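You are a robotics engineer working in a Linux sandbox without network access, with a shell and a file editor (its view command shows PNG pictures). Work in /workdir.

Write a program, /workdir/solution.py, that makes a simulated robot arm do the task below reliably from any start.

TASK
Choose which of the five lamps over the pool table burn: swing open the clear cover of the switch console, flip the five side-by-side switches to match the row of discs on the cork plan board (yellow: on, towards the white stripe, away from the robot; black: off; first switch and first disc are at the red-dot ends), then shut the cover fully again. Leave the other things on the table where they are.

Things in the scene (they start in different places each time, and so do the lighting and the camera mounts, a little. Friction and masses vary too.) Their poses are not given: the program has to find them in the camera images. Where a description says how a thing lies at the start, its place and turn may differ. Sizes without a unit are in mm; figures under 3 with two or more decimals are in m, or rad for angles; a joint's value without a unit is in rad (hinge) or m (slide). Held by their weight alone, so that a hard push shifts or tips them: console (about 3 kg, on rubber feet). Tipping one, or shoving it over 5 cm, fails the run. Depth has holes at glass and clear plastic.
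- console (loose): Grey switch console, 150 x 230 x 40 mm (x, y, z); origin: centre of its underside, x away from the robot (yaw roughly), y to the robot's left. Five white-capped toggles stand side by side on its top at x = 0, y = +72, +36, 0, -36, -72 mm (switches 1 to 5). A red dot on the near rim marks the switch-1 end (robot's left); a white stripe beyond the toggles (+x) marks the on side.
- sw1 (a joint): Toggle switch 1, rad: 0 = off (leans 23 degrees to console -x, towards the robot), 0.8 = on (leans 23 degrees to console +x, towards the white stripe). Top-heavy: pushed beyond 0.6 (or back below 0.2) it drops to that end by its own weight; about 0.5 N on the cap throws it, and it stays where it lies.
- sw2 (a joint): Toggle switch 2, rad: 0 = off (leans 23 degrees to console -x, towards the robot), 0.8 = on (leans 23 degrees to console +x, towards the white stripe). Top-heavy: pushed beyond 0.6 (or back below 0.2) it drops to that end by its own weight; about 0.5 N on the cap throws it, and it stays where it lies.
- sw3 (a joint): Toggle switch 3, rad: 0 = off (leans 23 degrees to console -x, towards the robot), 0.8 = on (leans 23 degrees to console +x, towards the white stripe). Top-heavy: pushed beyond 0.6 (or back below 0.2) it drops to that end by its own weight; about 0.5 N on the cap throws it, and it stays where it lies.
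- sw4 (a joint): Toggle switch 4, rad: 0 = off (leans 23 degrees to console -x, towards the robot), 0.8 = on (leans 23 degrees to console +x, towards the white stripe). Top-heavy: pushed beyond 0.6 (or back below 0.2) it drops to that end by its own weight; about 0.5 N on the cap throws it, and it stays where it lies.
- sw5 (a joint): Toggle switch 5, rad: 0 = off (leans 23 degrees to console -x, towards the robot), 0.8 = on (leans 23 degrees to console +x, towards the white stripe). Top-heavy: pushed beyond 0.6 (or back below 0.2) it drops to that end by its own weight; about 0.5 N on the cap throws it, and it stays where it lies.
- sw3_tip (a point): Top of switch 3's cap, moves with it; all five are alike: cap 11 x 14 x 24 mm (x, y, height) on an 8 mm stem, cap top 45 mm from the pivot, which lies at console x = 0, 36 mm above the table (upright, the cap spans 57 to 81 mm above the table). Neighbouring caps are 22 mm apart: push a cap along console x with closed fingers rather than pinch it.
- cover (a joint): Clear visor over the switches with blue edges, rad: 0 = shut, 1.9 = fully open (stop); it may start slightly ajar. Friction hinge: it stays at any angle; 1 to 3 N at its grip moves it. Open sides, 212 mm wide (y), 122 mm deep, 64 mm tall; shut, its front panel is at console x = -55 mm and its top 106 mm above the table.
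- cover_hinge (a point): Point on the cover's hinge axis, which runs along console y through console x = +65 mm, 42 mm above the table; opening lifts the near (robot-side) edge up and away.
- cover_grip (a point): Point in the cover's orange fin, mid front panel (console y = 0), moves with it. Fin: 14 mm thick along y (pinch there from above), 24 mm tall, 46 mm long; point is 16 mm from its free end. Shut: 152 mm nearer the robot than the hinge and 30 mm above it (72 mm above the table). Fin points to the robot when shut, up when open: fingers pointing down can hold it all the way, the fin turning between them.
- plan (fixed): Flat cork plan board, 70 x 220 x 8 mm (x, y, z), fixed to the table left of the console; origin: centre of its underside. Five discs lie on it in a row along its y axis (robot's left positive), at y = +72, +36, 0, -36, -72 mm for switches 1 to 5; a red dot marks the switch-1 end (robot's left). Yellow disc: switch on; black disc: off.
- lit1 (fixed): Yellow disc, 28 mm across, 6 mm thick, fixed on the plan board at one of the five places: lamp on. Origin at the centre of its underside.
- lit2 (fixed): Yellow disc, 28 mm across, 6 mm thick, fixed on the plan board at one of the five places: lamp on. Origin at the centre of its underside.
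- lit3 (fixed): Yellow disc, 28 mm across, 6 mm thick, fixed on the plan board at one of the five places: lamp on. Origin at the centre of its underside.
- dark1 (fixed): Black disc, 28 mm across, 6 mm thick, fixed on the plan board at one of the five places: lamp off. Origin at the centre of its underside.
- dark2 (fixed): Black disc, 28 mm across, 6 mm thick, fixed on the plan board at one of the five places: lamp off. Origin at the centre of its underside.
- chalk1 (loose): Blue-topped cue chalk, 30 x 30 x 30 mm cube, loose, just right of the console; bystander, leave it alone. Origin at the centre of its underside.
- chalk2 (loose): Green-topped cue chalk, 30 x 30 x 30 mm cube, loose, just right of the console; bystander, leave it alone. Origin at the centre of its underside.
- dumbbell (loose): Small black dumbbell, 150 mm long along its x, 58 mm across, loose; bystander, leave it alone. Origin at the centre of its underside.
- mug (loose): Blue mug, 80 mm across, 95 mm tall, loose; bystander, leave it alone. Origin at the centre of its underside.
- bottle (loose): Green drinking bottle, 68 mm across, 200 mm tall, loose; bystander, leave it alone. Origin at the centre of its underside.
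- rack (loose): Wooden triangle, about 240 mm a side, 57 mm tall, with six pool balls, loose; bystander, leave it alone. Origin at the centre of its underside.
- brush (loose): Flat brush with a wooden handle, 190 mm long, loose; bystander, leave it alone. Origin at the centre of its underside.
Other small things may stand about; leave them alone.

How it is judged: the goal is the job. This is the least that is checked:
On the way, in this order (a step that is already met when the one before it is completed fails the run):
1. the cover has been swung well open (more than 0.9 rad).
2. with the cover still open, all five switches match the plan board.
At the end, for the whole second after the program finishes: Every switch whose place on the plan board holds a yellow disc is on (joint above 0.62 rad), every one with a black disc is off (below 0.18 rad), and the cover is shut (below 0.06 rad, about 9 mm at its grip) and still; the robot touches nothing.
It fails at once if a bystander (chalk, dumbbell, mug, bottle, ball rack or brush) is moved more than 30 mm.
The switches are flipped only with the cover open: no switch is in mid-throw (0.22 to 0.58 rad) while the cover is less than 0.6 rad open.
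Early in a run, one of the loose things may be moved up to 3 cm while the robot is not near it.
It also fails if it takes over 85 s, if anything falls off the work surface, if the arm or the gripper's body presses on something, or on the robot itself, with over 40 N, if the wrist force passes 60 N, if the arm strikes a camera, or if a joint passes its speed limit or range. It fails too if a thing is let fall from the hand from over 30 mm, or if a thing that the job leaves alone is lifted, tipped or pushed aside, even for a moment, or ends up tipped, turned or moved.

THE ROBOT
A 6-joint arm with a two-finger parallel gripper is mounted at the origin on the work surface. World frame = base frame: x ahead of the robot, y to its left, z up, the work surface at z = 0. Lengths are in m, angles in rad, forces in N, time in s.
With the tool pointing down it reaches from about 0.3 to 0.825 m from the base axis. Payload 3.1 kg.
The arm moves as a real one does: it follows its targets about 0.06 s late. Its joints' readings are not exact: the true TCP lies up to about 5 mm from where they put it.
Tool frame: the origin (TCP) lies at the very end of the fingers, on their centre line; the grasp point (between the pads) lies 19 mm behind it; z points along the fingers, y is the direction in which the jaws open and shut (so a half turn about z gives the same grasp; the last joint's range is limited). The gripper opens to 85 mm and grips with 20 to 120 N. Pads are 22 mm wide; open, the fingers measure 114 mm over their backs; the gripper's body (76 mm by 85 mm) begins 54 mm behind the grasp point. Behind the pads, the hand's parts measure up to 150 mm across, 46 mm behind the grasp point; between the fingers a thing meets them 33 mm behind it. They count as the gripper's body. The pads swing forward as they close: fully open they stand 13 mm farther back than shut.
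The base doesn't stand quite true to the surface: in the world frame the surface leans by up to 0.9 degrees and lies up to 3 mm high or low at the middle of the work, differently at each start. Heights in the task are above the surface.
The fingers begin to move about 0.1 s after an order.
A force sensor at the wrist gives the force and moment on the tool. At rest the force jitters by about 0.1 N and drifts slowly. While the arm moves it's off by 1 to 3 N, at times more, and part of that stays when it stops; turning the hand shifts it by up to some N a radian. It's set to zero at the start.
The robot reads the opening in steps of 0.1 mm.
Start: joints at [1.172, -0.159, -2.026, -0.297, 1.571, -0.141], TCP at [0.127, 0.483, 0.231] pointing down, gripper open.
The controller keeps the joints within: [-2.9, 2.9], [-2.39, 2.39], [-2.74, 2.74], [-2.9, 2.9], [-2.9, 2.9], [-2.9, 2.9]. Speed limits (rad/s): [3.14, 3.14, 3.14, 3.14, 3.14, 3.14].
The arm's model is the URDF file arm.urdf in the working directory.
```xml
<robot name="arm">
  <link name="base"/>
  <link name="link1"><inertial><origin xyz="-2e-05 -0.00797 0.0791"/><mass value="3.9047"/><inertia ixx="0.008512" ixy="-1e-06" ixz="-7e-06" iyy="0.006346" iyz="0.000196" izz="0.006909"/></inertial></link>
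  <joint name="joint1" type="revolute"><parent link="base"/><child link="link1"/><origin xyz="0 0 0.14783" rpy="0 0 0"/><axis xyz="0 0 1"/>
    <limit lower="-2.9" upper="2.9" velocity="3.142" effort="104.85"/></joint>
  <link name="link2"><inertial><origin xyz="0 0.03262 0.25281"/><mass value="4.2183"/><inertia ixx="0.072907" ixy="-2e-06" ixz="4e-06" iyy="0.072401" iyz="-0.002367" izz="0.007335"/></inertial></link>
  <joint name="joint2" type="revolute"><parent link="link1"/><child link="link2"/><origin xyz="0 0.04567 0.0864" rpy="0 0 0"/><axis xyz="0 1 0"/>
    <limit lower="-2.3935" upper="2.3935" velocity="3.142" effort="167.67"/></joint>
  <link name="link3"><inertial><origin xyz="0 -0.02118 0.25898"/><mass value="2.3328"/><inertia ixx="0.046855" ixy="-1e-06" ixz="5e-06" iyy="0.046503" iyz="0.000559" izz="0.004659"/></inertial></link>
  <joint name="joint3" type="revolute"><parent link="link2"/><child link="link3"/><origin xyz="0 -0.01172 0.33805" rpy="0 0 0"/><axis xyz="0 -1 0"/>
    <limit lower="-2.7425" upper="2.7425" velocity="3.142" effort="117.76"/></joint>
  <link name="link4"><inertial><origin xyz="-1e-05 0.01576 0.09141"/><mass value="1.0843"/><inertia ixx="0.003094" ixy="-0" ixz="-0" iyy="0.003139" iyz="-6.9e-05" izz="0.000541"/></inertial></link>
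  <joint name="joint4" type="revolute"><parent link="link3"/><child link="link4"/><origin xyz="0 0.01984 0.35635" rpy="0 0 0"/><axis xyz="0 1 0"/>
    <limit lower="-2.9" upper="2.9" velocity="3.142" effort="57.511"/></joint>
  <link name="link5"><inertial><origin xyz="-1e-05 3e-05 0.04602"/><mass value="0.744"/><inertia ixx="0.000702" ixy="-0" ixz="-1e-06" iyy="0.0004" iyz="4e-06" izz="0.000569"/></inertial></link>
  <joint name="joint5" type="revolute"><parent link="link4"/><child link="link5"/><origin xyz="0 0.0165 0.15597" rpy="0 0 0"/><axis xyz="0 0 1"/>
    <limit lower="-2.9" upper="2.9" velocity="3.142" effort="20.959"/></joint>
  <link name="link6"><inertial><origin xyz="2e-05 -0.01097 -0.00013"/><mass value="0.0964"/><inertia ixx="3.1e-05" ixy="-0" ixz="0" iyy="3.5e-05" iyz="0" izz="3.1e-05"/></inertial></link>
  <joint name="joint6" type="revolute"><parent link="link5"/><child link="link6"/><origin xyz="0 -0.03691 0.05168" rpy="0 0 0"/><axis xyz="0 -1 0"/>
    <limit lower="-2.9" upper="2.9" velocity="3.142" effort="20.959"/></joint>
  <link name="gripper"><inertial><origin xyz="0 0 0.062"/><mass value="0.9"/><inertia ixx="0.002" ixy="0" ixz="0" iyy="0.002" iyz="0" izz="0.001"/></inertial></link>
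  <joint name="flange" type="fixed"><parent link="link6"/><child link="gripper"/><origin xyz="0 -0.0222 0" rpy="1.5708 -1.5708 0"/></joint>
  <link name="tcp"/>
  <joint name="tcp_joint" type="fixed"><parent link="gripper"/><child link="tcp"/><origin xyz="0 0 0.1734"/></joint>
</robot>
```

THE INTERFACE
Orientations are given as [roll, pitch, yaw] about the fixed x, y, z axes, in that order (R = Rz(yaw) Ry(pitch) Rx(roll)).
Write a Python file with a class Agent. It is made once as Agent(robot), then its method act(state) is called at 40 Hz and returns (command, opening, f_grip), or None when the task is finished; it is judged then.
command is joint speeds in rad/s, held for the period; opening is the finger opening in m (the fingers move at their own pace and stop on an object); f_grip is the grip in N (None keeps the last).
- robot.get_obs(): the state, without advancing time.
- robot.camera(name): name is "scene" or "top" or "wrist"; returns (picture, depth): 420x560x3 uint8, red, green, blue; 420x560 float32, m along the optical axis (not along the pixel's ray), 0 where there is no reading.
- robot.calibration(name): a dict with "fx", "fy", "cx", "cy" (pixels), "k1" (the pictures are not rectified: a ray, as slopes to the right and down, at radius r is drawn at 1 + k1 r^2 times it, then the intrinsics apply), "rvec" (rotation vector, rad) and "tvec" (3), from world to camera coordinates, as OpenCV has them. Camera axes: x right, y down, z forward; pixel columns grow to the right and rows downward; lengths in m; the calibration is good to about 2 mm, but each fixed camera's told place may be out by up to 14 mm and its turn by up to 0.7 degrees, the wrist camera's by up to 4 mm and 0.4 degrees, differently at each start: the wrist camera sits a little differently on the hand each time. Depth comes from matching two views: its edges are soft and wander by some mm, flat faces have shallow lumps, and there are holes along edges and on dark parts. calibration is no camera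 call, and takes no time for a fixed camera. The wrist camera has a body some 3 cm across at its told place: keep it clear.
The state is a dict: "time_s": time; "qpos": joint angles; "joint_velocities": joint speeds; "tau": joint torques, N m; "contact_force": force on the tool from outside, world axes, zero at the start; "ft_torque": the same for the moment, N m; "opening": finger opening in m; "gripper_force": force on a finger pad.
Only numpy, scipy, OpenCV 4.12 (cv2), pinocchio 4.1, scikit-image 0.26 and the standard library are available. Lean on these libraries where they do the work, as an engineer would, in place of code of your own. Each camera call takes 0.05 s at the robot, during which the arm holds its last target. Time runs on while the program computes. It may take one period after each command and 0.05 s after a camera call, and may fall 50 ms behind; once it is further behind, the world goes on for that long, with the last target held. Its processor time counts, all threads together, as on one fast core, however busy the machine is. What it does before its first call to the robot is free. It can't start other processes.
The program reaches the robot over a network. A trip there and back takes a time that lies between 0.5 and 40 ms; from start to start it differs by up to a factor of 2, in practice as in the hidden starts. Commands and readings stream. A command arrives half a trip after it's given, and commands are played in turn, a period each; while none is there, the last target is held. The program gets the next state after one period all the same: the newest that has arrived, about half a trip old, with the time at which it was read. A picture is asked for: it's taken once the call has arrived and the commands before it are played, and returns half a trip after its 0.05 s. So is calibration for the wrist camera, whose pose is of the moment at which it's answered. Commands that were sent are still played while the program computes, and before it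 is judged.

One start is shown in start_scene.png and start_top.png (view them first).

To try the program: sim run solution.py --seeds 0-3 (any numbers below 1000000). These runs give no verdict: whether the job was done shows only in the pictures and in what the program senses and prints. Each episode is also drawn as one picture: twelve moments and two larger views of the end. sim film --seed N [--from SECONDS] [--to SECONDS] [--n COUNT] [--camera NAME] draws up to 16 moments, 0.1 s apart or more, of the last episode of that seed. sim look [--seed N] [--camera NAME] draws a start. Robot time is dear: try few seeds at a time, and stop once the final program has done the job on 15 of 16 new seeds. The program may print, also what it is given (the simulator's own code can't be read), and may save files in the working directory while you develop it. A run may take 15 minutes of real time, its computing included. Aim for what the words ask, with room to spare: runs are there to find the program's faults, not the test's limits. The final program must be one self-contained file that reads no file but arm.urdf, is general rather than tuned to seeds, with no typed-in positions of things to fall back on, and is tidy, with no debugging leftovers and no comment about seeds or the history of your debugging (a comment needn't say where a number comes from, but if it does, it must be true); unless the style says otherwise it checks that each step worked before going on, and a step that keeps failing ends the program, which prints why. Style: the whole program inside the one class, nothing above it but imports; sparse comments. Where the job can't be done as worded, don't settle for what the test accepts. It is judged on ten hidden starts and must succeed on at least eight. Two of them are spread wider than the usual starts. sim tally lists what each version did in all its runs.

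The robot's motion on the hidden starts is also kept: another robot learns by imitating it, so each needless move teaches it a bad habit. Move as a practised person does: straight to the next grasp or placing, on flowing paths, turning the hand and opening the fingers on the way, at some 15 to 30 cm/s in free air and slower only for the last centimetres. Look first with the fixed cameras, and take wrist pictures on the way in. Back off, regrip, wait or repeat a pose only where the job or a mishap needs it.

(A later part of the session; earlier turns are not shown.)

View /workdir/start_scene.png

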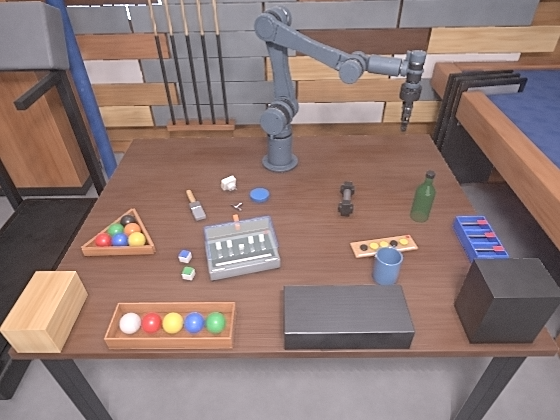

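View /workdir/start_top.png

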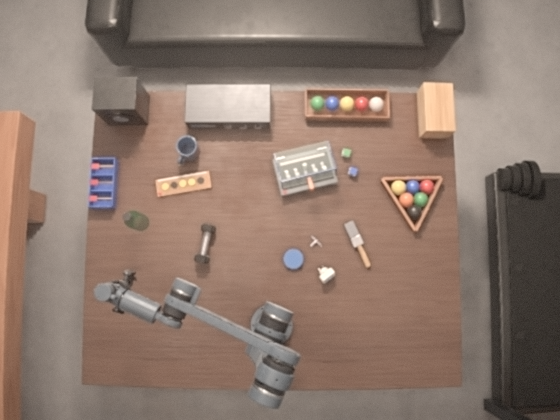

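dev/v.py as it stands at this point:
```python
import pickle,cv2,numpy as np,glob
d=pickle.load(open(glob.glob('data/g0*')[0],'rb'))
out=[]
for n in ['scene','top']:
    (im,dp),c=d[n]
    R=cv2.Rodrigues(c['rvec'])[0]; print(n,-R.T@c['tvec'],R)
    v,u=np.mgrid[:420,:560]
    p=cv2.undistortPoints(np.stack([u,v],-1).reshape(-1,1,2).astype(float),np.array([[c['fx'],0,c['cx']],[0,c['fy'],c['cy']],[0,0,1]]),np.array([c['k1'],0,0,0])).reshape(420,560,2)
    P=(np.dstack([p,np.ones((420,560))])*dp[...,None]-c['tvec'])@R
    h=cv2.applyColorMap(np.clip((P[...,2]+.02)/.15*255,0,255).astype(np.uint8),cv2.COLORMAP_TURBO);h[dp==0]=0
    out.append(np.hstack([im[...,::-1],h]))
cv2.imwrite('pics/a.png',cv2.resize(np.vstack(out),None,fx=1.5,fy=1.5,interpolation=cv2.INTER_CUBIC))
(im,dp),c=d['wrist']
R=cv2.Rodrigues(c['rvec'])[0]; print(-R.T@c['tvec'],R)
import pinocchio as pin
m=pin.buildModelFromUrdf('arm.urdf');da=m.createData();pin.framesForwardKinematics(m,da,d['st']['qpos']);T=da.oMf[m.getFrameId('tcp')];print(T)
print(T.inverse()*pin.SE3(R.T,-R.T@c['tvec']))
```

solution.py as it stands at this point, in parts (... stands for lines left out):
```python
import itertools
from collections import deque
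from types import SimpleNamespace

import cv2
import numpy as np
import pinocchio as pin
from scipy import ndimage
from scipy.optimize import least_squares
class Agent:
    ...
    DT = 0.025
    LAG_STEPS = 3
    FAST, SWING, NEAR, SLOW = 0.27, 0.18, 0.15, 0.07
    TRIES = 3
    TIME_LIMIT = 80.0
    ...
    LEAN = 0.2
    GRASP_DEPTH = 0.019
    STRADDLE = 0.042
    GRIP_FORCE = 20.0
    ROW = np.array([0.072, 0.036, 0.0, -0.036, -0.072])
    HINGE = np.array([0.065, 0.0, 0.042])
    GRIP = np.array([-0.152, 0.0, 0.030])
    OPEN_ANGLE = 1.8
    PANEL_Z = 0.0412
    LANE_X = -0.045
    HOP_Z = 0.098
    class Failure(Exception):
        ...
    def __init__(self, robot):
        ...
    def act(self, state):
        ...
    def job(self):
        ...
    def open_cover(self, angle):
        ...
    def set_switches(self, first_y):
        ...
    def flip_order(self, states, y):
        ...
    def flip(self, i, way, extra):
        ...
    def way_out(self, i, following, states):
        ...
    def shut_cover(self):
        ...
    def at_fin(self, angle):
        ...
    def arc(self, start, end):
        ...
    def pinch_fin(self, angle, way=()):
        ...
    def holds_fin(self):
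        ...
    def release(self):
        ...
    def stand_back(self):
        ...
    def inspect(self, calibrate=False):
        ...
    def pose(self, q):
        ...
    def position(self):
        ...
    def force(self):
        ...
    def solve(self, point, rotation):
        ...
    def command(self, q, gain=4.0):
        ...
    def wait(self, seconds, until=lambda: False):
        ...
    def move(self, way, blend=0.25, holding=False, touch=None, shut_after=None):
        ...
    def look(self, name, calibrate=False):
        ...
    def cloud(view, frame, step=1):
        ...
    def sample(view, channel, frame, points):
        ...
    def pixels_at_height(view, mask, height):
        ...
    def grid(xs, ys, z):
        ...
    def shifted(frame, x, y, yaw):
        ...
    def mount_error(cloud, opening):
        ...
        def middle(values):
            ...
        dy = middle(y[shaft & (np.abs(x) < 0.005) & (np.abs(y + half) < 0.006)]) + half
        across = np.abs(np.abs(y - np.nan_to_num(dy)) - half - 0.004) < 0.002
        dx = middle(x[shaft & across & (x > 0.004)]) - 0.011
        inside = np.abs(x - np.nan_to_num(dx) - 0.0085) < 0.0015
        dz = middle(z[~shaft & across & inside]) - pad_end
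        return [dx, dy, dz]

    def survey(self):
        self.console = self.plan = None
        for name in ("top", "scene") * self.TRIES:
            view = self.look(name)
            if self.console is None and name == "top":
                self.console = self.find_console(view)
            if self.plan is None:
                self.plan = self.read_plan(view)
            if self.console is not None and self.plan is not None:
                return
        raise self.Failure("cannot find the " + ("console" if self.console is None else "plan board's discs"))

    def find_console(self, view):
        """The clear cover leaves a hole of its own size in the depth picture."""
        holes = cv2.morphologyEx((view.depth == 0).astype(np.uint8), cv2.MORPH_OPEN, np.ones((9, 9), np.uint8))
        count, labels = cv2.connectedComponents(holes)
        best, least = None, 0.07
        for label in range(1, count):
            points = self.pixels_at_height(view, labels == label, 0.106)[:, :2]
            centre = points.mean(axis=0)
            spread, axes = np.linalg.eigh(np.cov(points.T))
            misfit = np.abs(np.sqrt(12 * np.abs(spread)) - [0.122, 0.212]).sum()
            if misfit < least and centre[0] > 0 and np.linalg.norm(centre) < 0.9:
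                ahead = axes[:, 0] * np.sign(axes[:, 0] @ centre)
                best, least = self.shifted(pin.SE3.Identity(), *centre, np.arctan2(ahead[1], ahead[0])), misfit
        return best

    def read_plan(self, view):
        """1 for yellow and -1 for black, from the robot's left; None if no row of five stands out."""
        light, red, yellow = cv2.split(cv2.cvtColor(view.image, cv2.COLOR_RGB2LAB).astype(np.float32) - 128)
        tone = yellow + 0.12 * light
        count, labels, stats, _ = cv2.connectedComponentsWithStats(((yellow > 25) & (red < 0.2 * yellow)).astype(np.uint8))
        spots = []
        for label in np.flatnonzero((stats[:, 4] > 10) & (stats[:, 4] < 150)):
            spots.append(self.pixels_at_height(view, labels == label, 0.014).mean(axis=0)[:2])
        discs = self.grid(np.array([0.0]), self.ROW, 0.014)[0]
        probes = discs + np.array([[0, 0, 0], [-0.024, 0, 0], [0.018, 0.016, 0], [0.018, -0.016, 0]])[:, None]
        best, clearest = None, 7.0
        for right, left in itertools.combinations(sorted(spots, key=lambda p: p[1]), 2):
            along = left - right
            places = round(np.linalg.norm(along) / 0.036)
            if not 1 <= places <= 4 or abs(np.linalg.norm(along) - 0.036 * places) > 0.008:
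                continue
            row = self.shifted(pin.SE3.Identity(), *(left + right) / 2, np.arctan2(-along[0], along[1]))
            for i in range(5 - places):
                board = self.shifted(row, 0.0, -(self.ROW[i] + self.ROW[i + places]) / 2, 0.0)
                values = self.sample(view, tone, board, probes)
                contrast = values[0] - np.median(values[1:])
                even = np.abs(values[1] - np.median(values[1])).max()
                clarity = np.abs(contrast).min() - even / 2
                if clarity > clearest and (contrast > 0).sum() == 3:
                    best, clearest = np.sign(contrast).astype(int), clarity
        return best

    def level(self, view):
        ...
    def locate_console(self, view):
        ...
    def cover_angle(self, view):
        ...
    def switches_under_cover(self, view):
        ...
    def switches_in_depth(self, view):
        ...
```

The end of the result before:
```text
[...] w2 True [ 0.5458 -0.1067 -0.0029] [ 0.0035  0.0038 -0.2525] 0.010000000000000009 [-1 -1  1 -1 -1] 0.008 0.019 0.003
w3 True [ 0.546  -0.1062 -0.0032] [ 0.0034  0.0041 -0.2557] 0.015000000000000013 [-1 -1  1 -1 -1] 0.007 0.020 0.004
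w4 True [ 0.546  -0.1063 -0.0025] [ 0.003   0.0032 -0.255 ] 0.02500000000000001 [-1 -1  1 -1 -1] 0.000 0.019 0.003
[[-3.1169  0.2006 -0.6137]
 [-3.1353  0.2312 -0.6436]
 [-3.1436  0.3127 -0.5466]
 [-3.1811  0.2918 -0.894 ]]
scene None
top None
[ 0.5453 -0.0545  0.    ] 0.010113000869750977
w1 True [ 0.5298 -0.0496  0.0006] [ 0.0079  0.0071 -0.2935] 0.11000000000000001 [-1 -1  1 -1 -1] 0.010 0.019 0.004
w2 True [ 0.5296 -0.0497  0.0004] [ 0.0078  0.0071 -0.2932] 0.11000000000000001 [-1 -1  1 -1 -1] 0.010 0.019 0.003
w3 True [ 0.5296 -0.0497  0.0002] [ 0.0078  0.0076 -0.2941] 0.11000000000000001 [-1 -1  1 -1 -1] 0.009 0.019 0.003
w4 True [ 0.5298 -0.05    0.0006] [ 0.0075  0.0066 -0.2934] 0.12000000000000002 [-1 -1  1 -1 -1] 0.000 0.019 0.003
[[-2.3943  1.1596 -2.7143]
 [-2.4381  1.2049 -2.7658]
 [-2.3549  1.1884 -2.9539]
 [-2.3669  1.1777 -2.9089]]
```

```bash
cd /workdir; mkdir -p looks; for s in $(seq 0 59); do for c in top scene; do f=$(sim look --seed $s --camera $c | awk '{print $2}'); mv $f looks/${c}_$s.png; done; done; cat > dev/plan.py <<'E'
import sys,pickle,glob,time,numpy as np,cv2
sys.path.insert(0,'.')
from solution import Agent
np.set_printoptions(precision=0,suppress=True,linewidth=200)
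D=pickle.load(open(sorted(glob.glob('data/e_*'))[2],'rb'))
class Fake:
    def camera(s,n): return s.im,np.ones((420,560),np.float32)
    def calibration(s,n): return D[n]['c']
r=Fake();a=Agent(r);tiles=[]
for s in range(60):
    res=[]
    for n in ['top','scene']:
        r.im=cv2.imread(f'looks/{n}_{s}.png')[...,::-1].copy();res.append(a.read_plan(a.look(n)))
        t=r.im[160:220,125:255,::-1] if n=='top' else r.im[220:280,320:450,::-1]
        t=cv2.resize(t,None,fx=1.4,fy=1.4,interpolation=cv2.INTER_CUBIC)
        cv2.putText(t,f'{s} '+('None' if res[-1] is None else ''.join('Y' if v>0 else 'b' for v in res[-1])),(2,14),0,.5,(255,255,255));tiles.append(t)
    if res[0] is None or res[1] is None or (res[0]!=res[1]).any(): print(s,res)
cv2.imwrite('pics/a.png',np.vstack([np.hstack(tiles[i:i+10]) for i in range(0,120,10)]))
for n,row,cols in [('top',None,None)]:
    lab=cv2.cvtColor(D['top']['im'],cv2.COLOR_RGB2LAB).astype(int)-128
    for ch in range(3):print(lab[180:190,150:200,ch])
E
python3 dev/plan.py
```

View /workdir/pics/a.png

```text
0 [None, None]
1 [array([ 1, -1,  1, -1,  1]), None]
2 [array([ 1, -1,  1, -1,  1]), None]
3 [array([ 1,  1, -1,  1, -1]), None]
4 [array([-1,  1,  1, -1,  1]), None]
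5 [None, None]
7 [None, None]
8 [None, None]
9 [None, None]
10 [None, None]
11 [None, None]
12 [None, None]
13 [None, None]
15 [None, None]
16 [None, None]
17 [array([ 1, -1,  1,  1, -1]), None]
18 [None, None]
19 [None, None]
20 [array([-1,  1,  1, -1,  1]), None]
22 [None, None]
23 [array([-1, -1,  1,  1,  1]), None]
26 [None, None]
27 [array([ 1, -1,  1, -1,  1]), None]
29 [None, None]
30 [None, None]
32 [None, None]
33 [None, None]
34 [array([-1,  1, -1,  1,  1]), None]
36 [None, None]
37 [None, None]
38 [None, None]
39 [array([-1,  1,  1,  1, -1]), None]
40 [None, None]
41 [None, None]
42 [array([-1,  1, -1,  1,  1]), None]
43 [None, array([-1,  1,  1, -1,  1])]
44 [None, None]
45 [array([ 1,  1, -1, -1,  1]), None]
46 [None, None]
47 [array([-1,  1, -1,  1,  1]), None]
48 [None, None]
51 [None, None]
52 [None, None]
53 [None, array([-1,  1,  1, -1,  1])]
55 [None, None]
57 [None, None]
58 [array([-1,  1,  1,  1, -1]), None]
59 [array([-1,  1, -1,  1,  1]), None]
[[ 90  99 102 101  96  92  88  85  82  76  75  73  70  65  66  71  70  68  67  67  68  68  66  53  44  40  43  55  62  68  62  45  19   8   3  11  35  58  68  85 109 117 119 119 118 108  82  67  69
   71]
 [ 78  78  78  76  73  72  73  76  75  68  67  66  67  70  84  94 101  94  80  71  66  61  50  30   8   0   7  26  53  60  47  21  -3 -12 -12 -10   7  38  63  92 114 119 120 120 119 114  88  69  72
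   72]
 [ 77  77  76  73  75  86 101 106 103  88  68  63  69  87 108 115 117 115 108  85  67  53  30   5  -8 -13 -13   4  35  50  32   4  -8  -9  -8 -12  -6  20  55  96 115 120 120 120 120 113  87  69  68
   71]
 [ 79  75  74  73  86 108 116 118 116 111  91  66  74 104 117 120 120 120 116 100  67  39  13  -4  -6  -8  -4  -5  24  47  32   6  -8  -9  -5 -12   0  24  58  91 113 118 120 120 118 107  77  70  70
   73]
 [ 81  77  73  76 100 116 120 120 120 117 104  69  79 110 119 120 120 120 118 108  71  41  13  -1  -9  -5  -8   0  28  50  44  21  -2  -7  -8  -9   8  42  61  74  99 111 115 114 108  87  68  69  72
   73]
 [ 79  79  74  83 109 119 120 121 120 118 108  71  79 110 119 120 120 120 117 106  72  48  24   3  -9  -8 -10   9  34  57  56  43  16   5   0   9  28  55  66  62  70  86  95  94  77  65  68  71  72
   74]
 [ 78  80  74  82 107 118 120 120 120 116 104  68  74 104 116 119 120 118 112  92  69  59  45  22   8   7  14  33  50  62  63  59  45  36  30  41  55  64  69  65  66  69  72  69  66  68  71  73  74
   76]
 [ 79  78  73  76 101 114 118 120 118 111  88  61  67  84 106 113 113 110  94  72  65  66  63  53  43  42  52  59  64  66  68  69  68  64  61  66  70  70  69  69  69  72  71  72  71  74  73  75  75
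   77]
 [ 81  76  75  75  82 102 110 113 109  95  73  65  65  67  79  87  87  80  69  61  68  69  71  73  70  71  69  71  71  69  70  72  72  73  73  74  72  75  73  73  76  76  75  76  76  76  79  76  77
   77]
 [ 82  75  76  76  76  78  82  87  82  76  71  69  71  68  70  72  71  70  66  66  69  71  72  75  78  77  73  72  72  72  73  72  74  75  75  75  75  76  75  75  76  78  78  75  75  76  76  72  69
   70]]
[[ 9  8  8  7  6  6  6  6  6  7  7  7  7  6  5  5  5  5  6  7  8  8  8  8  8  8  8  8  8  9  9  8  8  7  7  7  7  7  6  4  0 -6 -7 -7 -6  0  5  8 10 11]
 [10 10  9  8  7  6  5  4  5  6  7  7  6  5  3  3  2  3  4  6  7  8  8  7  7  8  8  8  8  8  8  8  7  6  6  7  7  7  5  3 -4 -7 -8 -8 -7 -4  5  8 10 11]
 [10 10  9  8  6  4  2  2  2  3  5  6  5  3  0 -4 -5 -4  1  4  6  7  7  7  6  7  7  7  8  8  8  7  6  5  5  6  7  6  5  3 -4 -7 -8 -8 -8 -3  4  7 10 11]
 [11 11 10  7  4  0 -4 -6 -5 -2  3  4  3  1 -6 -8 -8 -7 -5  2  5  6  6  6  6  5  5  7  7  8  8  8  7  5  5  6  7  7  6  3 -3 -6 -8 -8 -6  1  6  8 10 11]
 [11 11  9  7  3 -5 -7 -8 -8 -6  1  3  2 -2 -7 -8 -8 -8 -7  0  4  6  6  6  5  5  6  7  8  8  8  8  7  6  6  7  7  7  7  6  4 -2 -4 -4  0  4  7  9 10 12]
 [11 10  9  6  0 -7 -8 -9 -8 -7  0  2  2 -1 -7 -8 -8 -8 -6  2  5  6  7  7  7  6  7  8  9  9  9  9  8  8  8  8  8  8  8  8  6  5  4  4  5  7  9 10 11 11]
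 [11 10  9  6  1 -6 -8 -8 -8 -6  1  3  3  2 -5 -7 -7 -6 -2  4  6  7  8  8  8  7  8  9  9 10 10 10  9  9  9  9 10 10 10  9  9  8  7  8  8  9 10 11 11 12]
 [11 11 10  8  4 -3 -6 -7 -6 -2  3  5  5  4  1 -3 -3 -1  3  6  8  9  9  9  9  9  9 10 10 11 10 11 10 10 10 10 10 11 11 10 10 10  9  9  9 10 11 11 12 12]
 [12 13 12 10  7  4 -1 -2  0  4  6  7  7  7  6  5  5  5  6  8  9 10 10 10 10 10 10 11 11 11 11 11 11 11 11 11 11 11 11 11 11 10 11 11 10 11 11 11 11 12]
 [14 15 15 13 10  7  6  5  5  7  8  9  9  9  8  8  8  8  9 10 11 11 11 11 11 10 11 11 11 11 11 11 11 11 11 12 12 11 11 11 11 11 11 11 11 11 11 11 11 11]]
[[18 18 17 17 18 19 20 20 21 21 21 21 22 23 24 25 25 25 24 23 21 19 18 17 16 16 16 17 18 18 17 16 15 15 15 16 18 20 24 27 29 30 31 32 31 30 29 27 25 24]
 [20 20 21 21 22 23 25 25 25 25 25 25 25 26 27 28 28 28 27 25 23 21 18 16 15 15 15 16 17 17 16 15 14 13 13 14 17 20 24 27 29 31 33 33 31 30 30 28 26 24]
 [21 22 22 24 25 27 28 28 29 29 28 28 29 29 30 30 30 29 29 27 25 21 18 15 13 12 14 14 15 16 16 15 12 11 11 13 16 20 24 28 29 31 33 33 32 30 30 28 26 24]
 [21 23 24 26 28 29 29 30 30 30 30 31 31 31 30 31 32 31 30 29 25 22 18 15 13 11 12 14 15 16 15 14 13 11 11 13 16 20 24 27 29 30 32 32 31 30 29 27 25 24]
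 [22 23 25 27 29 29 31 32 32 31 32 32 32 31 32 33 33 32 30 29 26 22 18 15 13 11 12 14 15 16 16 16 14 13 13 14 17 20 23 27 29 30 30 30 30 30 28 26 25 23]
 [22 23 26 28 29 30 32 33 32 31 32 32 32 31 31 32 32 32 30 29 26 22 19 16 14 13 14 16 17 18 18 17 16 16 16 16 18 20 23 26 28 29 29 29 29 28 27 25 24 23]
 [22 23 26 28 29 30 31 32 32 31 31 31 31 31 30 31 31 31 30 29 26 23 20 17 16 16 17 17 18 19 19 19 18 18 18 19 20 21 23 25 26 27 28 28 27 26 25 24 24 23]
 [22 24 25 27 29 29 29 31 30 31 30 30 30 30 30 29 30 30 30 28 26 23 20 19 18 18 18 19 20 21 21 20 20 20 20 20 21 21 23 24 24 25 25 25 25 24 24 23 23 22]
 [22 23 25 26 28 29 28 29 29 29 29 28 27 28 28 29 29 29 28 27 25 23 22 20 20 20 20 20 21 22 22 22 22 21 21 21 22 22 23 23 23 23 23 23 23 22 22 22 22 21]
 [21 23 24 25 26 27 28 28 28 28 27 26 25 26 26 27 27 27 26 25 24 23 23 21 21 21 21 22 22 22 22 22 22 22 21 22 22 22 22 21 21 21 21 21 21 21 21 20 20 20]]
```

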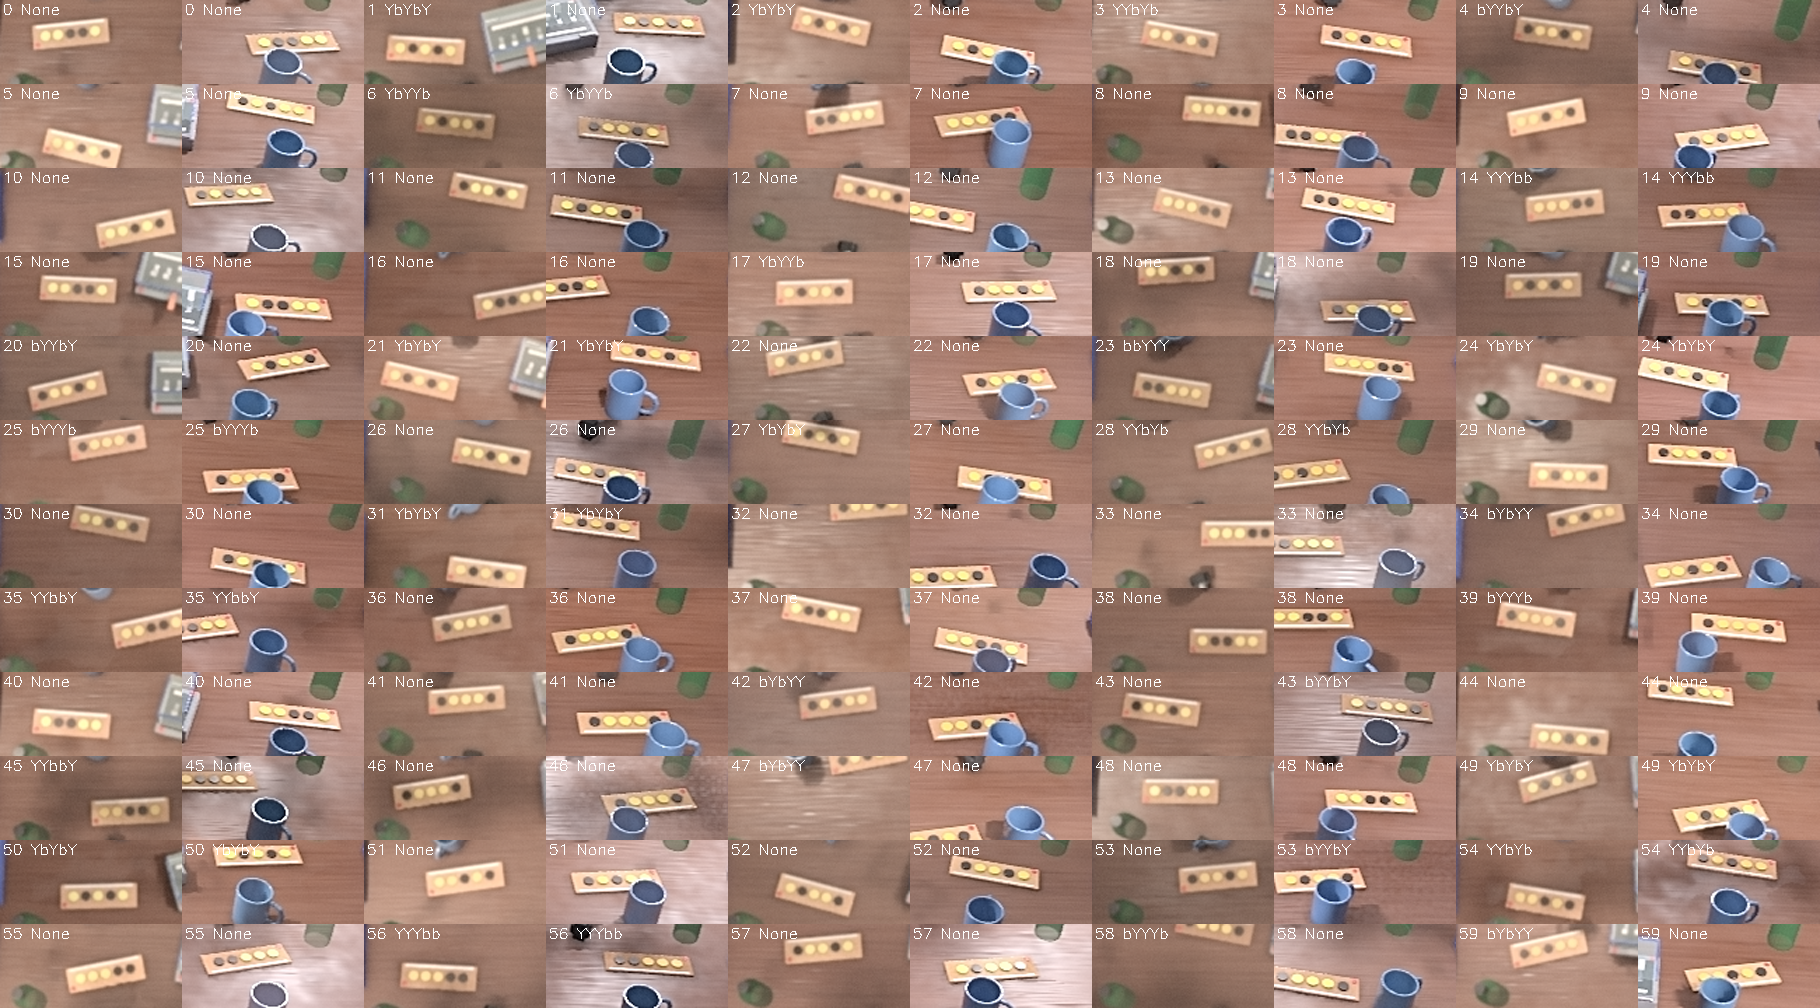

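```bash
cd /workdir; python3 - <<'E'
s=open('solution.py').read()
a=s.index('    def read_plan'); b=s.index('    def level')
s=s[:a]+'''    def read_plan(self, view):
        """Searches left of the console for the row of discs: 1 yellow, -1 black, from the robot's left."""
        lab = cv2.GaussianBlur(cv2.cvtColor(view.image, cv2.COLOR_RGB2LAB).astype(np.float32), (0, 0), 0.8)
        colours = np.dstack([lab[..., 0], lab[..., 2] - lab[..., 1]])
        centre = self.shifted(pin.SE3.Identity(), *self.console.translation[:2] + [0.0, 0.45], 0.0)
        cell, pitch, margin = 0.004, 9, 6
        area = self.grid(np.arange(-75, 75) * cell, np.arange(110, -110, -1) * cell, 0.014)
        best, clearest = None, 0.25
        for yaw in np.linspace(-0.72, 0.72, 25):
            flat = self.sample(view, colours, self.shifted(centre, 0.0, 0.0, yaw), area).transpose(2, 0, 1)
            places = np.array([flat[..., i * pitch:flat.shape[2] - (4 - i) * pitch] for i in range(5)])
            cork = places[:, :, :-margin]
            light, tint = (places[:, :, margin:] - cork.mean(axis=0)).swapaxes(0, 1)
            yellow, black = np.minimum(light / 25, tint / 20), -light / 50
            uneven = np.ptp(cork[:, 0], axis=0) / 150
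            clarity = np.maximum(yellow, black).min(axis=0) - uneven
            clarity[(yellow > black).sum(axis=0) != 3] = 0
            row, column = np.unravel_index(clarity.argmax(), clarity.shape)
            if clarity[row, column] > clearest:
                best, clearest = np.where((yellow > black)[:, row, column], 1, -1), clarity[row, column]
        return best

'''+s[b:]
a=s.index('    def survey'); b=s.index('    def find_console')
s=s[:a]+'''    def survey(self):
        for _ in range(self.TRIES):
            view = self.look("top")
            self.console = self.find_console(view)
            self.plan = None if self.console is None else self.read_plan(view)
            if self.plan is not None:
                return
        raise self.Failure("cannot find the " + ("console" if self.console is None else "plan board's discs"))

'''+s[b:]
s=s.replace('import itertools\n','')
open('solution.py','w').write(s)
E
cat > dev/plan.py <<'E'
import sys,pickle,glob,time,numpy as np,cv2,pinocchio as pin
src=open('solution.py').read().replace("            if clarity[row, column] > clearest:","            self.cl.append((clarity[row,column],tuple((yellow > black)[:, row, column])))\n            if clarity[row, column] > clearest:")
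exec(src)
D=pickle.load(open(sorted(glob.glob('data/e_*'))[2],'rb'))
class Fake:
    def camera(s,n): return s.im,np.ones((420,560),np.float32)
    def calibration(s,n): return D[n]['c']
r=Fake();a=Agent(r);tiles=[];a.console=pin.SE3(np.eye(3),np.r_[.55,-.05,0])
for s in range(60):
    a.cl=[]
    r.im=cv2.imread(f'looks/top_{s}.png')[...,::-1].copy();t0=time.time();res=a.read_plan(a.look('top'));t0=time.time()-t0
    a.cl.sort(reverse=True);other=[c for c,p in a.cl if p!=a.cl[0][1]]
    t=cv2.resize(r.im[145:220,125:265,::-1],None,fx=2,fy=2,interpolation=cv2.INTER_CUBIC)
    cv2.putText(t,f'{s} '+('None' if res is None else ''.join('Y' if v>0 else 'b' for v in res))+' %.2f %.2f'%(a.cl[0][0],other[0]),(2,146),0,.6,(255,255,255),2);tiles.append(t)
print(t0)
cv2.imwrite('pics/a.png',np.vstack([np.hstack(tiles[i:i+6]) for i in range(0,60,6)]))
E
python3 dev/plan.py
```

View /workdir/pics/a.png

```text
0.053102731704711914
```

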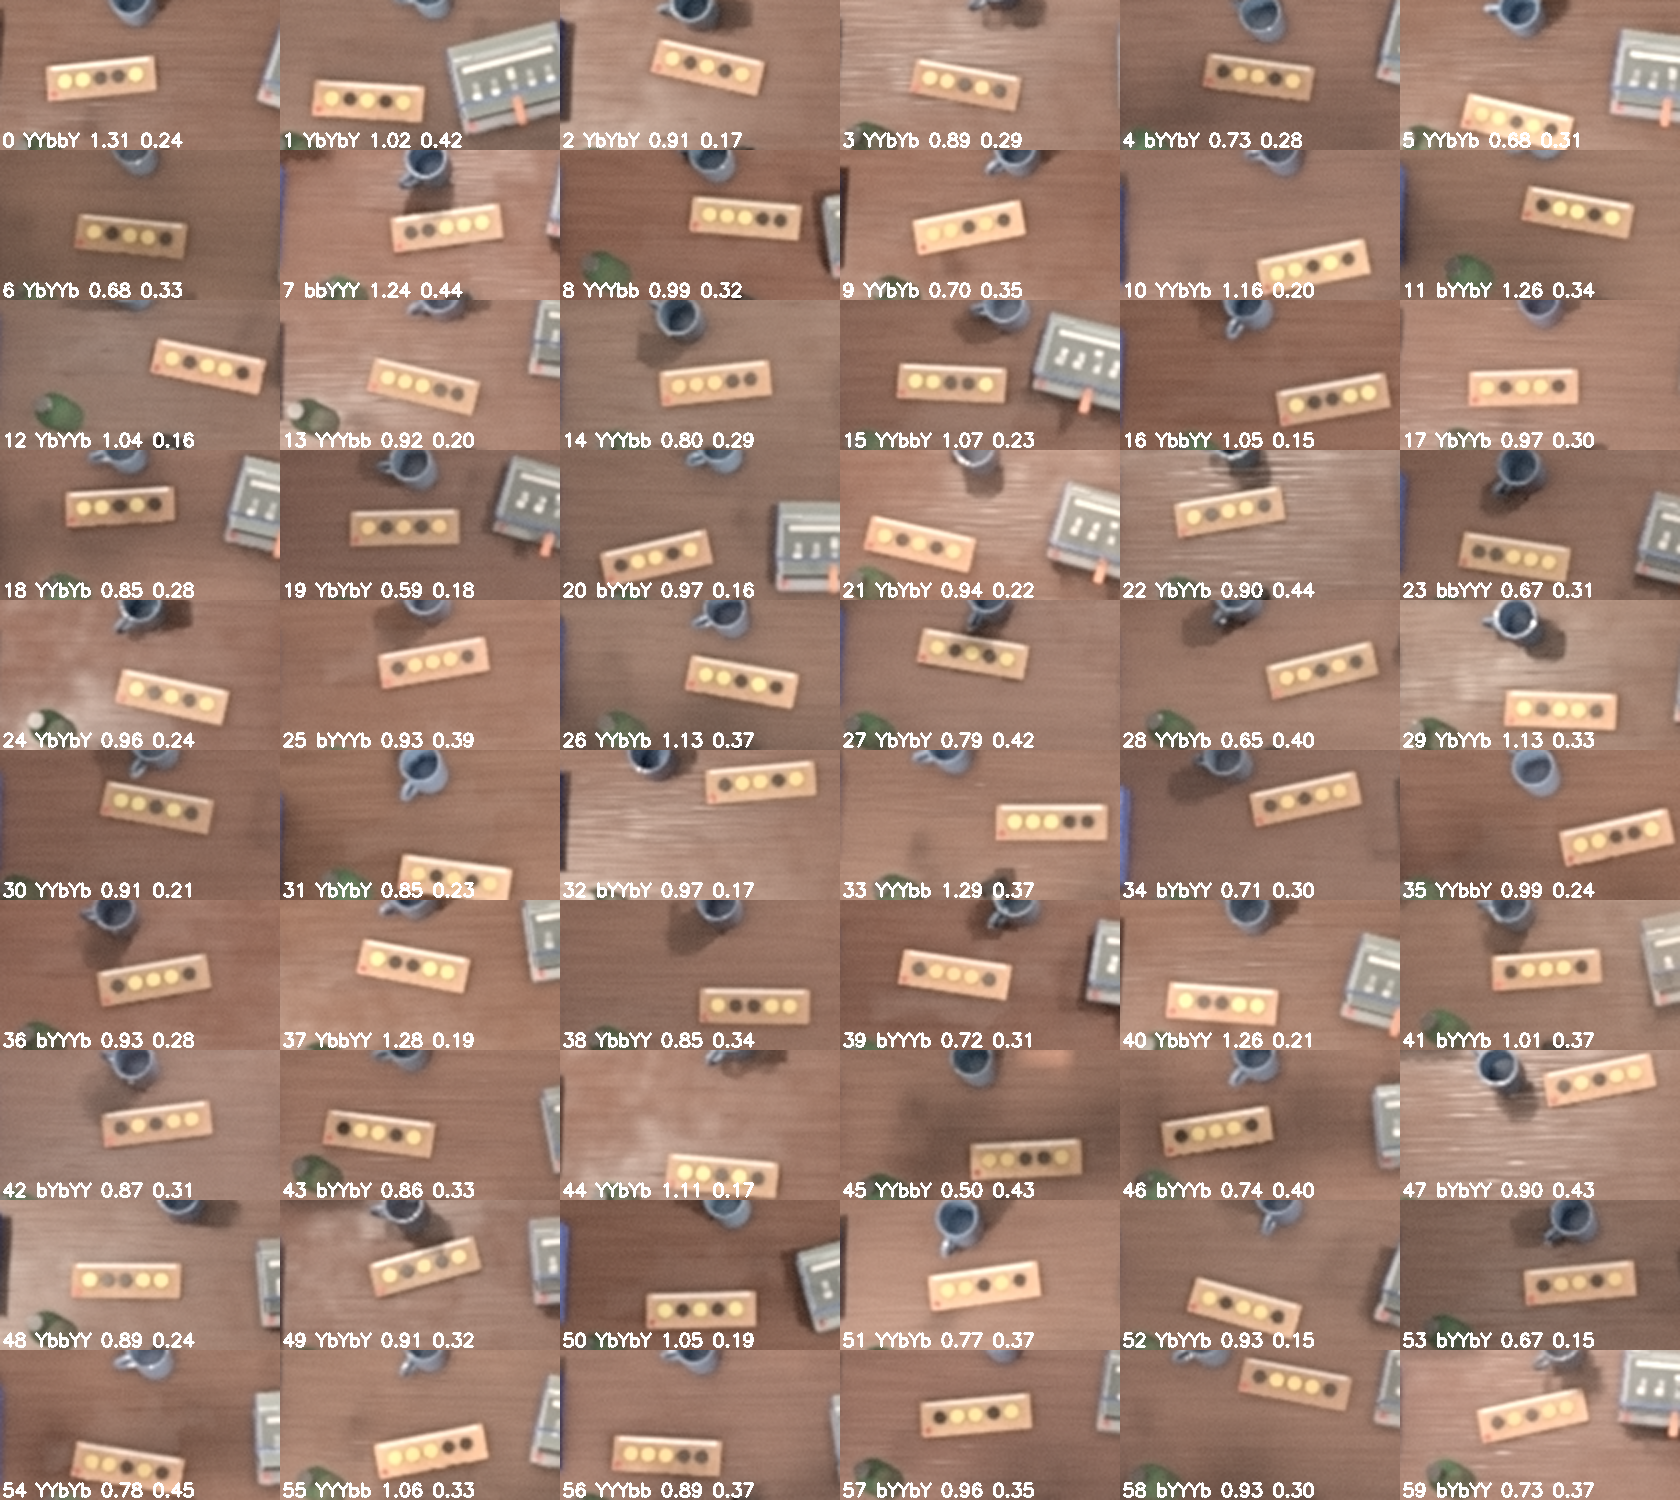

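```bash
cd /workdir; cp pics/a.png pics/plan_prev.png; cat > dev/plan2.py <<'E'
import sys,pickle,glob,time,numpy as np,cv2,pinocchio as pin,os
src=open('solution.py').read().replace("            if clarity[row, column] > clearest:","            self.cl.append((clarity[row,column],tuple((yellow > black)[:, row, column])))\n            if clarity[row, column] > clearest:")
exec(src)
D=pickle.load(open(sorted(glob.glob('data/e_*'))[2],'rb'))
class Fake:
    def camera(s,n): return s.im,np.ones((420,560),np.float32)
    def calibration(s,n): return D[n]['c']
r=Fake();a=Agent(r);a.console=pin.SE3(np.eye(3),np.r_[.55,-.05,0]);R=[];M=[]
for s in range(60):
    a.cl=[]
    r.im=cv2.imread(f'looks/top_{s}.png')[...,::-1].copy();R.append(a.read_plan(a.look('top')))
    a.cl.sort(reverse=True);other=[c for c,p in a.cl if p!=a.cl[0][1]];M.append((a.cl[0][0],other[0] if other else 0))
if not os.path.exists('data/plans.npy'): np.save('data/plans.npy',np.array(R))
M=np.array(M);print((np.load('data/plans.npy')==np.array(R)).all(),np.sort(M[:,0])[:5],np.sort(M[:,1])[-5:])
E
python3 dev/plan2.py; python3 - <<'E'
s=open('solution.py').read()
a=s.index('            places = np.array([flat'); b=s.index('            clarity[(yellow')
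s=s[:a]+'''            near, far = flat[:, :-2 * margin], flat[:, 2 * margin:]
            light, tint = flat[:, margin:-margin]
            yellow = np.minimum((light - near[0]) / 20, (tint - np.maximum(near[1], far[1])) / 16)
            black = (np.minimum(near[0], far[0]) - light) / 50
            yellow, black = (np.array([m[:, i * pitch:m.shape[1] - (4 - i) * pitch] for i in range(5)])
                             for m in (yellow, black))
            clarity = np.maximum(yellow, black).min(axis=0)
'''+s[b:]
open('solution.py','w').write(s)
E
python3 dev/plan2.py
cat > dev/hook.py <<'E'


import pickle, time
Base = Agent
class Agent(Base):
    def __init__(s, robot):
        s.L=[]; s.V=[]; s.tag=''; s.nm=0
        super().__init__(robot)
    def look(s,name,calibrate=False):
        v=super().look(name,calibrate)
        s.V.append(dict(name=name,im=v.image,dp=v.depth,c=v.lens,e=s.robot.get_obs(),cal=calibrate)); return v
    def locate_console(s,v):
        old=s.console; ok=super().locate_console(v); d=old.actInv(s.console)
        print('%.2f'%s.state['time_s'],'locate',ok,np.round(d.translation*1000,1),'yaw %.3f'%pin.log3(d.rotation)[2]); return ok
    def cover_angle(s,v):
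        a=super().cover_angle(v); print('   angle %.3f'%a); return a
    def switches_in_depth(s,v):
        a=super().switches_in_depth(v); print('   sw',a); return a
    def move(s,way,**k):
        s.nm+=1; f0=s.force(); n=len(s.L)
        yield from super().move(way,**k)
        F=np.array([l['f'] for l in s.L[n:]])-f0
        if VERBOSE: print('%.2f'%s.state['time_s'],'move',np.round(np.array(way[-1][0])*1000),'err',np.round((s.position()-way[-1][0])*1000,1),'F',np.round(F.min(0),1),np.round(F.max(0),1),'op %.4f'%s.state['opening'])
    def act(s,st):
        r=super().act(st)
        if getattr(s,'console',None) is not None:
            s.L.append(dict(t=st['time_s'],p=s.position(),ref=s.console.actInv(s.pose(s.q).translation),f=s.force(),op=st['opening'],g=st['gripper_force'],nm=s.nm,q=st['qpos']))
        if r is None:
            fn='data/r_%d_%d.pkl'%(int(time.time())%1000000,int(abs(s.V[0]['c']['tvec'][0])*1e7)%10000)
            print(fn,np.round(s.console.translation,3),'mount',np.round(np.array(s.mount_errors)*1000,1).tolist())
            pickle.dump(dict(L=s.L,V=s.V),open(fn,'wb'))
        return r
VERBOSE=True
E
cat solution.py dev/hook.py > dev/dbg.py; sim run dev/dbg.py --seeds 0-1
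```

```text
True [0.50149465 0.5917424  0.6460116  0.6689011  0.6713218 ] [0.42808157 0.43022484 0.43619752 0.44361845 0.4489055 ]
True [0.65840006 0.69812137 0.70802397 0.7608863  0.79454595] [0.26655182 0.29560792 0.2963472  0.3481326  0.38294405]
seed 0: ran (22.23 s, 0.18 s of it while the program computed)
  peaks (forces smoothed over 0.04 s; joint_speed as a share of its limit): {'wrist_N': 29.26, 'joint_speed': 0.45}
  printed:
    3.09 move [-85.   0. 170.] err [ 0.9 -0.8  0.6] F [-2.3 -4.  -2.1] [3.6 2.2 2.6] op 0.0421
    3.12 locate True [-16.1   1.2   0.7] yaw 0.011
       angle 0.110
    4.08 move [-79.  -0.  70.] err [-0.3  0.6 -0.1] F [-1.8 -1.4 -1.8] [1.3 0.9 3.7] op 0.0421
    6.12 move [133.  -0. 165.] err [-3.3 -0.8 -4.8] F [-20.  -12.   -7.7] [9.9 0.  9.4] op 0.0137
    7.47 move [-45.  72.  98.] err [0.1 2.5 2.2] F [-1.2 -1.6 -2.5] [4.  4.  3.5] op 0.0000
    7.55 locate True [-1.4 -1.7 -0.3] yaw 0.007
       sw [-1 -1  1 -1 -1]
    8.63 move [-5. 72. 70.] err [ 0.2 -0.8  0.1] F [-2.  -1.7 -2.4] [0.5 1.2 1.6] op 0.0000
    9.53 move [-5. 36. 70.] err [-24.    0.7   3.1] F [-3.9 -5.6 -1.5] [2.6 6.  4.3] op 0.0000
    11.36 move [ 6.  0. 73.] err [-0.4  2.9  0.3] F [  0.   -0.7 -13.1] [9.  6.  7.2] op 0.0000
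    13.18 move [ -5. -72.  70.] err [-0.1  0.8 -0.6] F [-1.5 -1.3 -2. ] [2.4 1.7 2.3] op 0.0000
    13.83 move [-32. -50. 110.] err [0.3 2.2 0. ] F [-1.1 -2.5 -2.5] [1.4 0.7 1.3] op 0.0000
    13.91 locate True [-0.9  0.5 -0.2] yaw 0.002
       sw [ 1 -1 -1 -1  1]
    Flipping again: [2]
    15.59 move [-3. 36. 70.] err [ 0.2 -1.3 -0.2] F [-1.3 -3.9 -1.8] [1.  1.2 2. ] op 0.0000
    16.22 move [-32.  25. 110.] err [0.7 0.7 0.4] F [-0.8 -0.5 -2.6] [1.3 1.2 1. ] op 0.0000
    16.29 locate True [ 0.3 -0.4  0. ] yaw -0.002
       sw [ 1  1 -1 -1  1]
    17.57 move [133.  -0. 165.] err [ 0.9 -1.4  0.5] F [-2.6 -1.  -2.2] [1.9 2.3 2.7] op 0.0421
    19.98 move [-84.  -0.  47.] err [6.5 0.2 7.6] F [-13.6  -7.9  -5.7] [ 6.9  4.9 13.5] op 0.0137
    20.77 move [-95.   0. 150.] err [-0.7  2.5 -1.2] F [-1.4 -1.4 -2.6] [1.5 4.8 2. ] op 0.0421
    20.88 locate True [0.8 0.2 0.5] yaw 0.002
       angle 0.010
    Done: switches [1, 1, -1, -1, 1] (1 on, -1 off), cover shut.
    data/r_223843_2684.pkl [ 0.529 -0.051  0.001] mount [[-2.5, 1.2, -2.9], [-2.4, 1.2, -2.8]]
seed 1: ran (16.75 s, 0.16 s of it while the program computed)
  peaks (forces smoothed over 0.04 s; joint_speed as a share of its limit): {'wrist_N': 23.03, 'joint_speed': 0.42}
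  printed:
    2.64 move [-85.   0. 170.] err [-0.3 -0.2 -1. ] F [-2.4 -2.7 -2. ] [2.3 2.7 3.9] op 0.0421
    2.69 locate True [-22.4 -28.3  -2.7] yaw 0.010
       angle 0.260
    3.62 move [-70.  -0.  91.] err [-0.6  1.  -0.6] F [-1.7 -6.3 -1.9] [1.2 1.5 2.7] op 0.0421
    5.55 move [133.  -0. 165.] err [-2.9 -0.1 -3.4] F [-13.6  -1.4  -5.9] [9.2 1.3 7.6] op 0.0137
    6.90 move [-45.  72.  98.] err [0.6 0.8 0.2] F [-2.4 -2.5 -1.8] [2.2 1.8 3.2] op 0.0000
    6.97 locate True [-0.1 -0.4  0.3] yaw -0.000
       sw [-1 -1  1 -1 -1]
    8.06 move [-5. 72. 70.] err [-0.2  0.  -0.5] F [-2.  -1.5 -1.5] [1.  0.6 1. ] op 0.0000
    10.11 move [ -5. -72.  70.] err [-0.1  0.5 -0.1] F [-2.  -5.  -1.5] [2.2 1.3 1.3] op 0.0000
    10.76 move [-32. -50. 110.] err [1.4 3.6 0.4] F [-1.4 -1.8 -2.6] [1.4 1.7 1.3] op 0.0000
    10.91 locate True [-0.8  0.3 -0.9] yaw -0.001
       sw [ 1 -1  1 -1  1]
    12.22 move [133.  -0. 165.] err [ 0.7 -0.2  0.4] F [-2.7 -1.9 -3.5] [1.6 3.5 2.2] op 0.0421
    14.52 move [-84.  -0.  47.] err [6.5 0.2 9.7] F [-9.6 -2.7 -4.1] [ 7.   1.2 10.1] op 0.0137
    15.29 move [-95.   0. 150.] err [-0.5  2.4 -2.3] F [-0.5 -8.7 -0.7] [2.1 0.7 4. ] op 0.0421
    15.39 locate True [ 0.8 -0.4  0.5] yaw -0.002
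       angle 0.005
    Done: switches [1, -1, 1, -1, 1] (1 on, -1 off), cover shut.
    data/r_223837_1892.pkl [ 0.529  0.111 -0.003] mount [[-1.9, -2.9, -2.0], [-1.8, -2.8, -2.1]]
seed 0 drawn, picture: /workdir/pics/film_6_0.png
seed 1 drawn, picture: /workdir/pics/film_6_1.png
2 run
```

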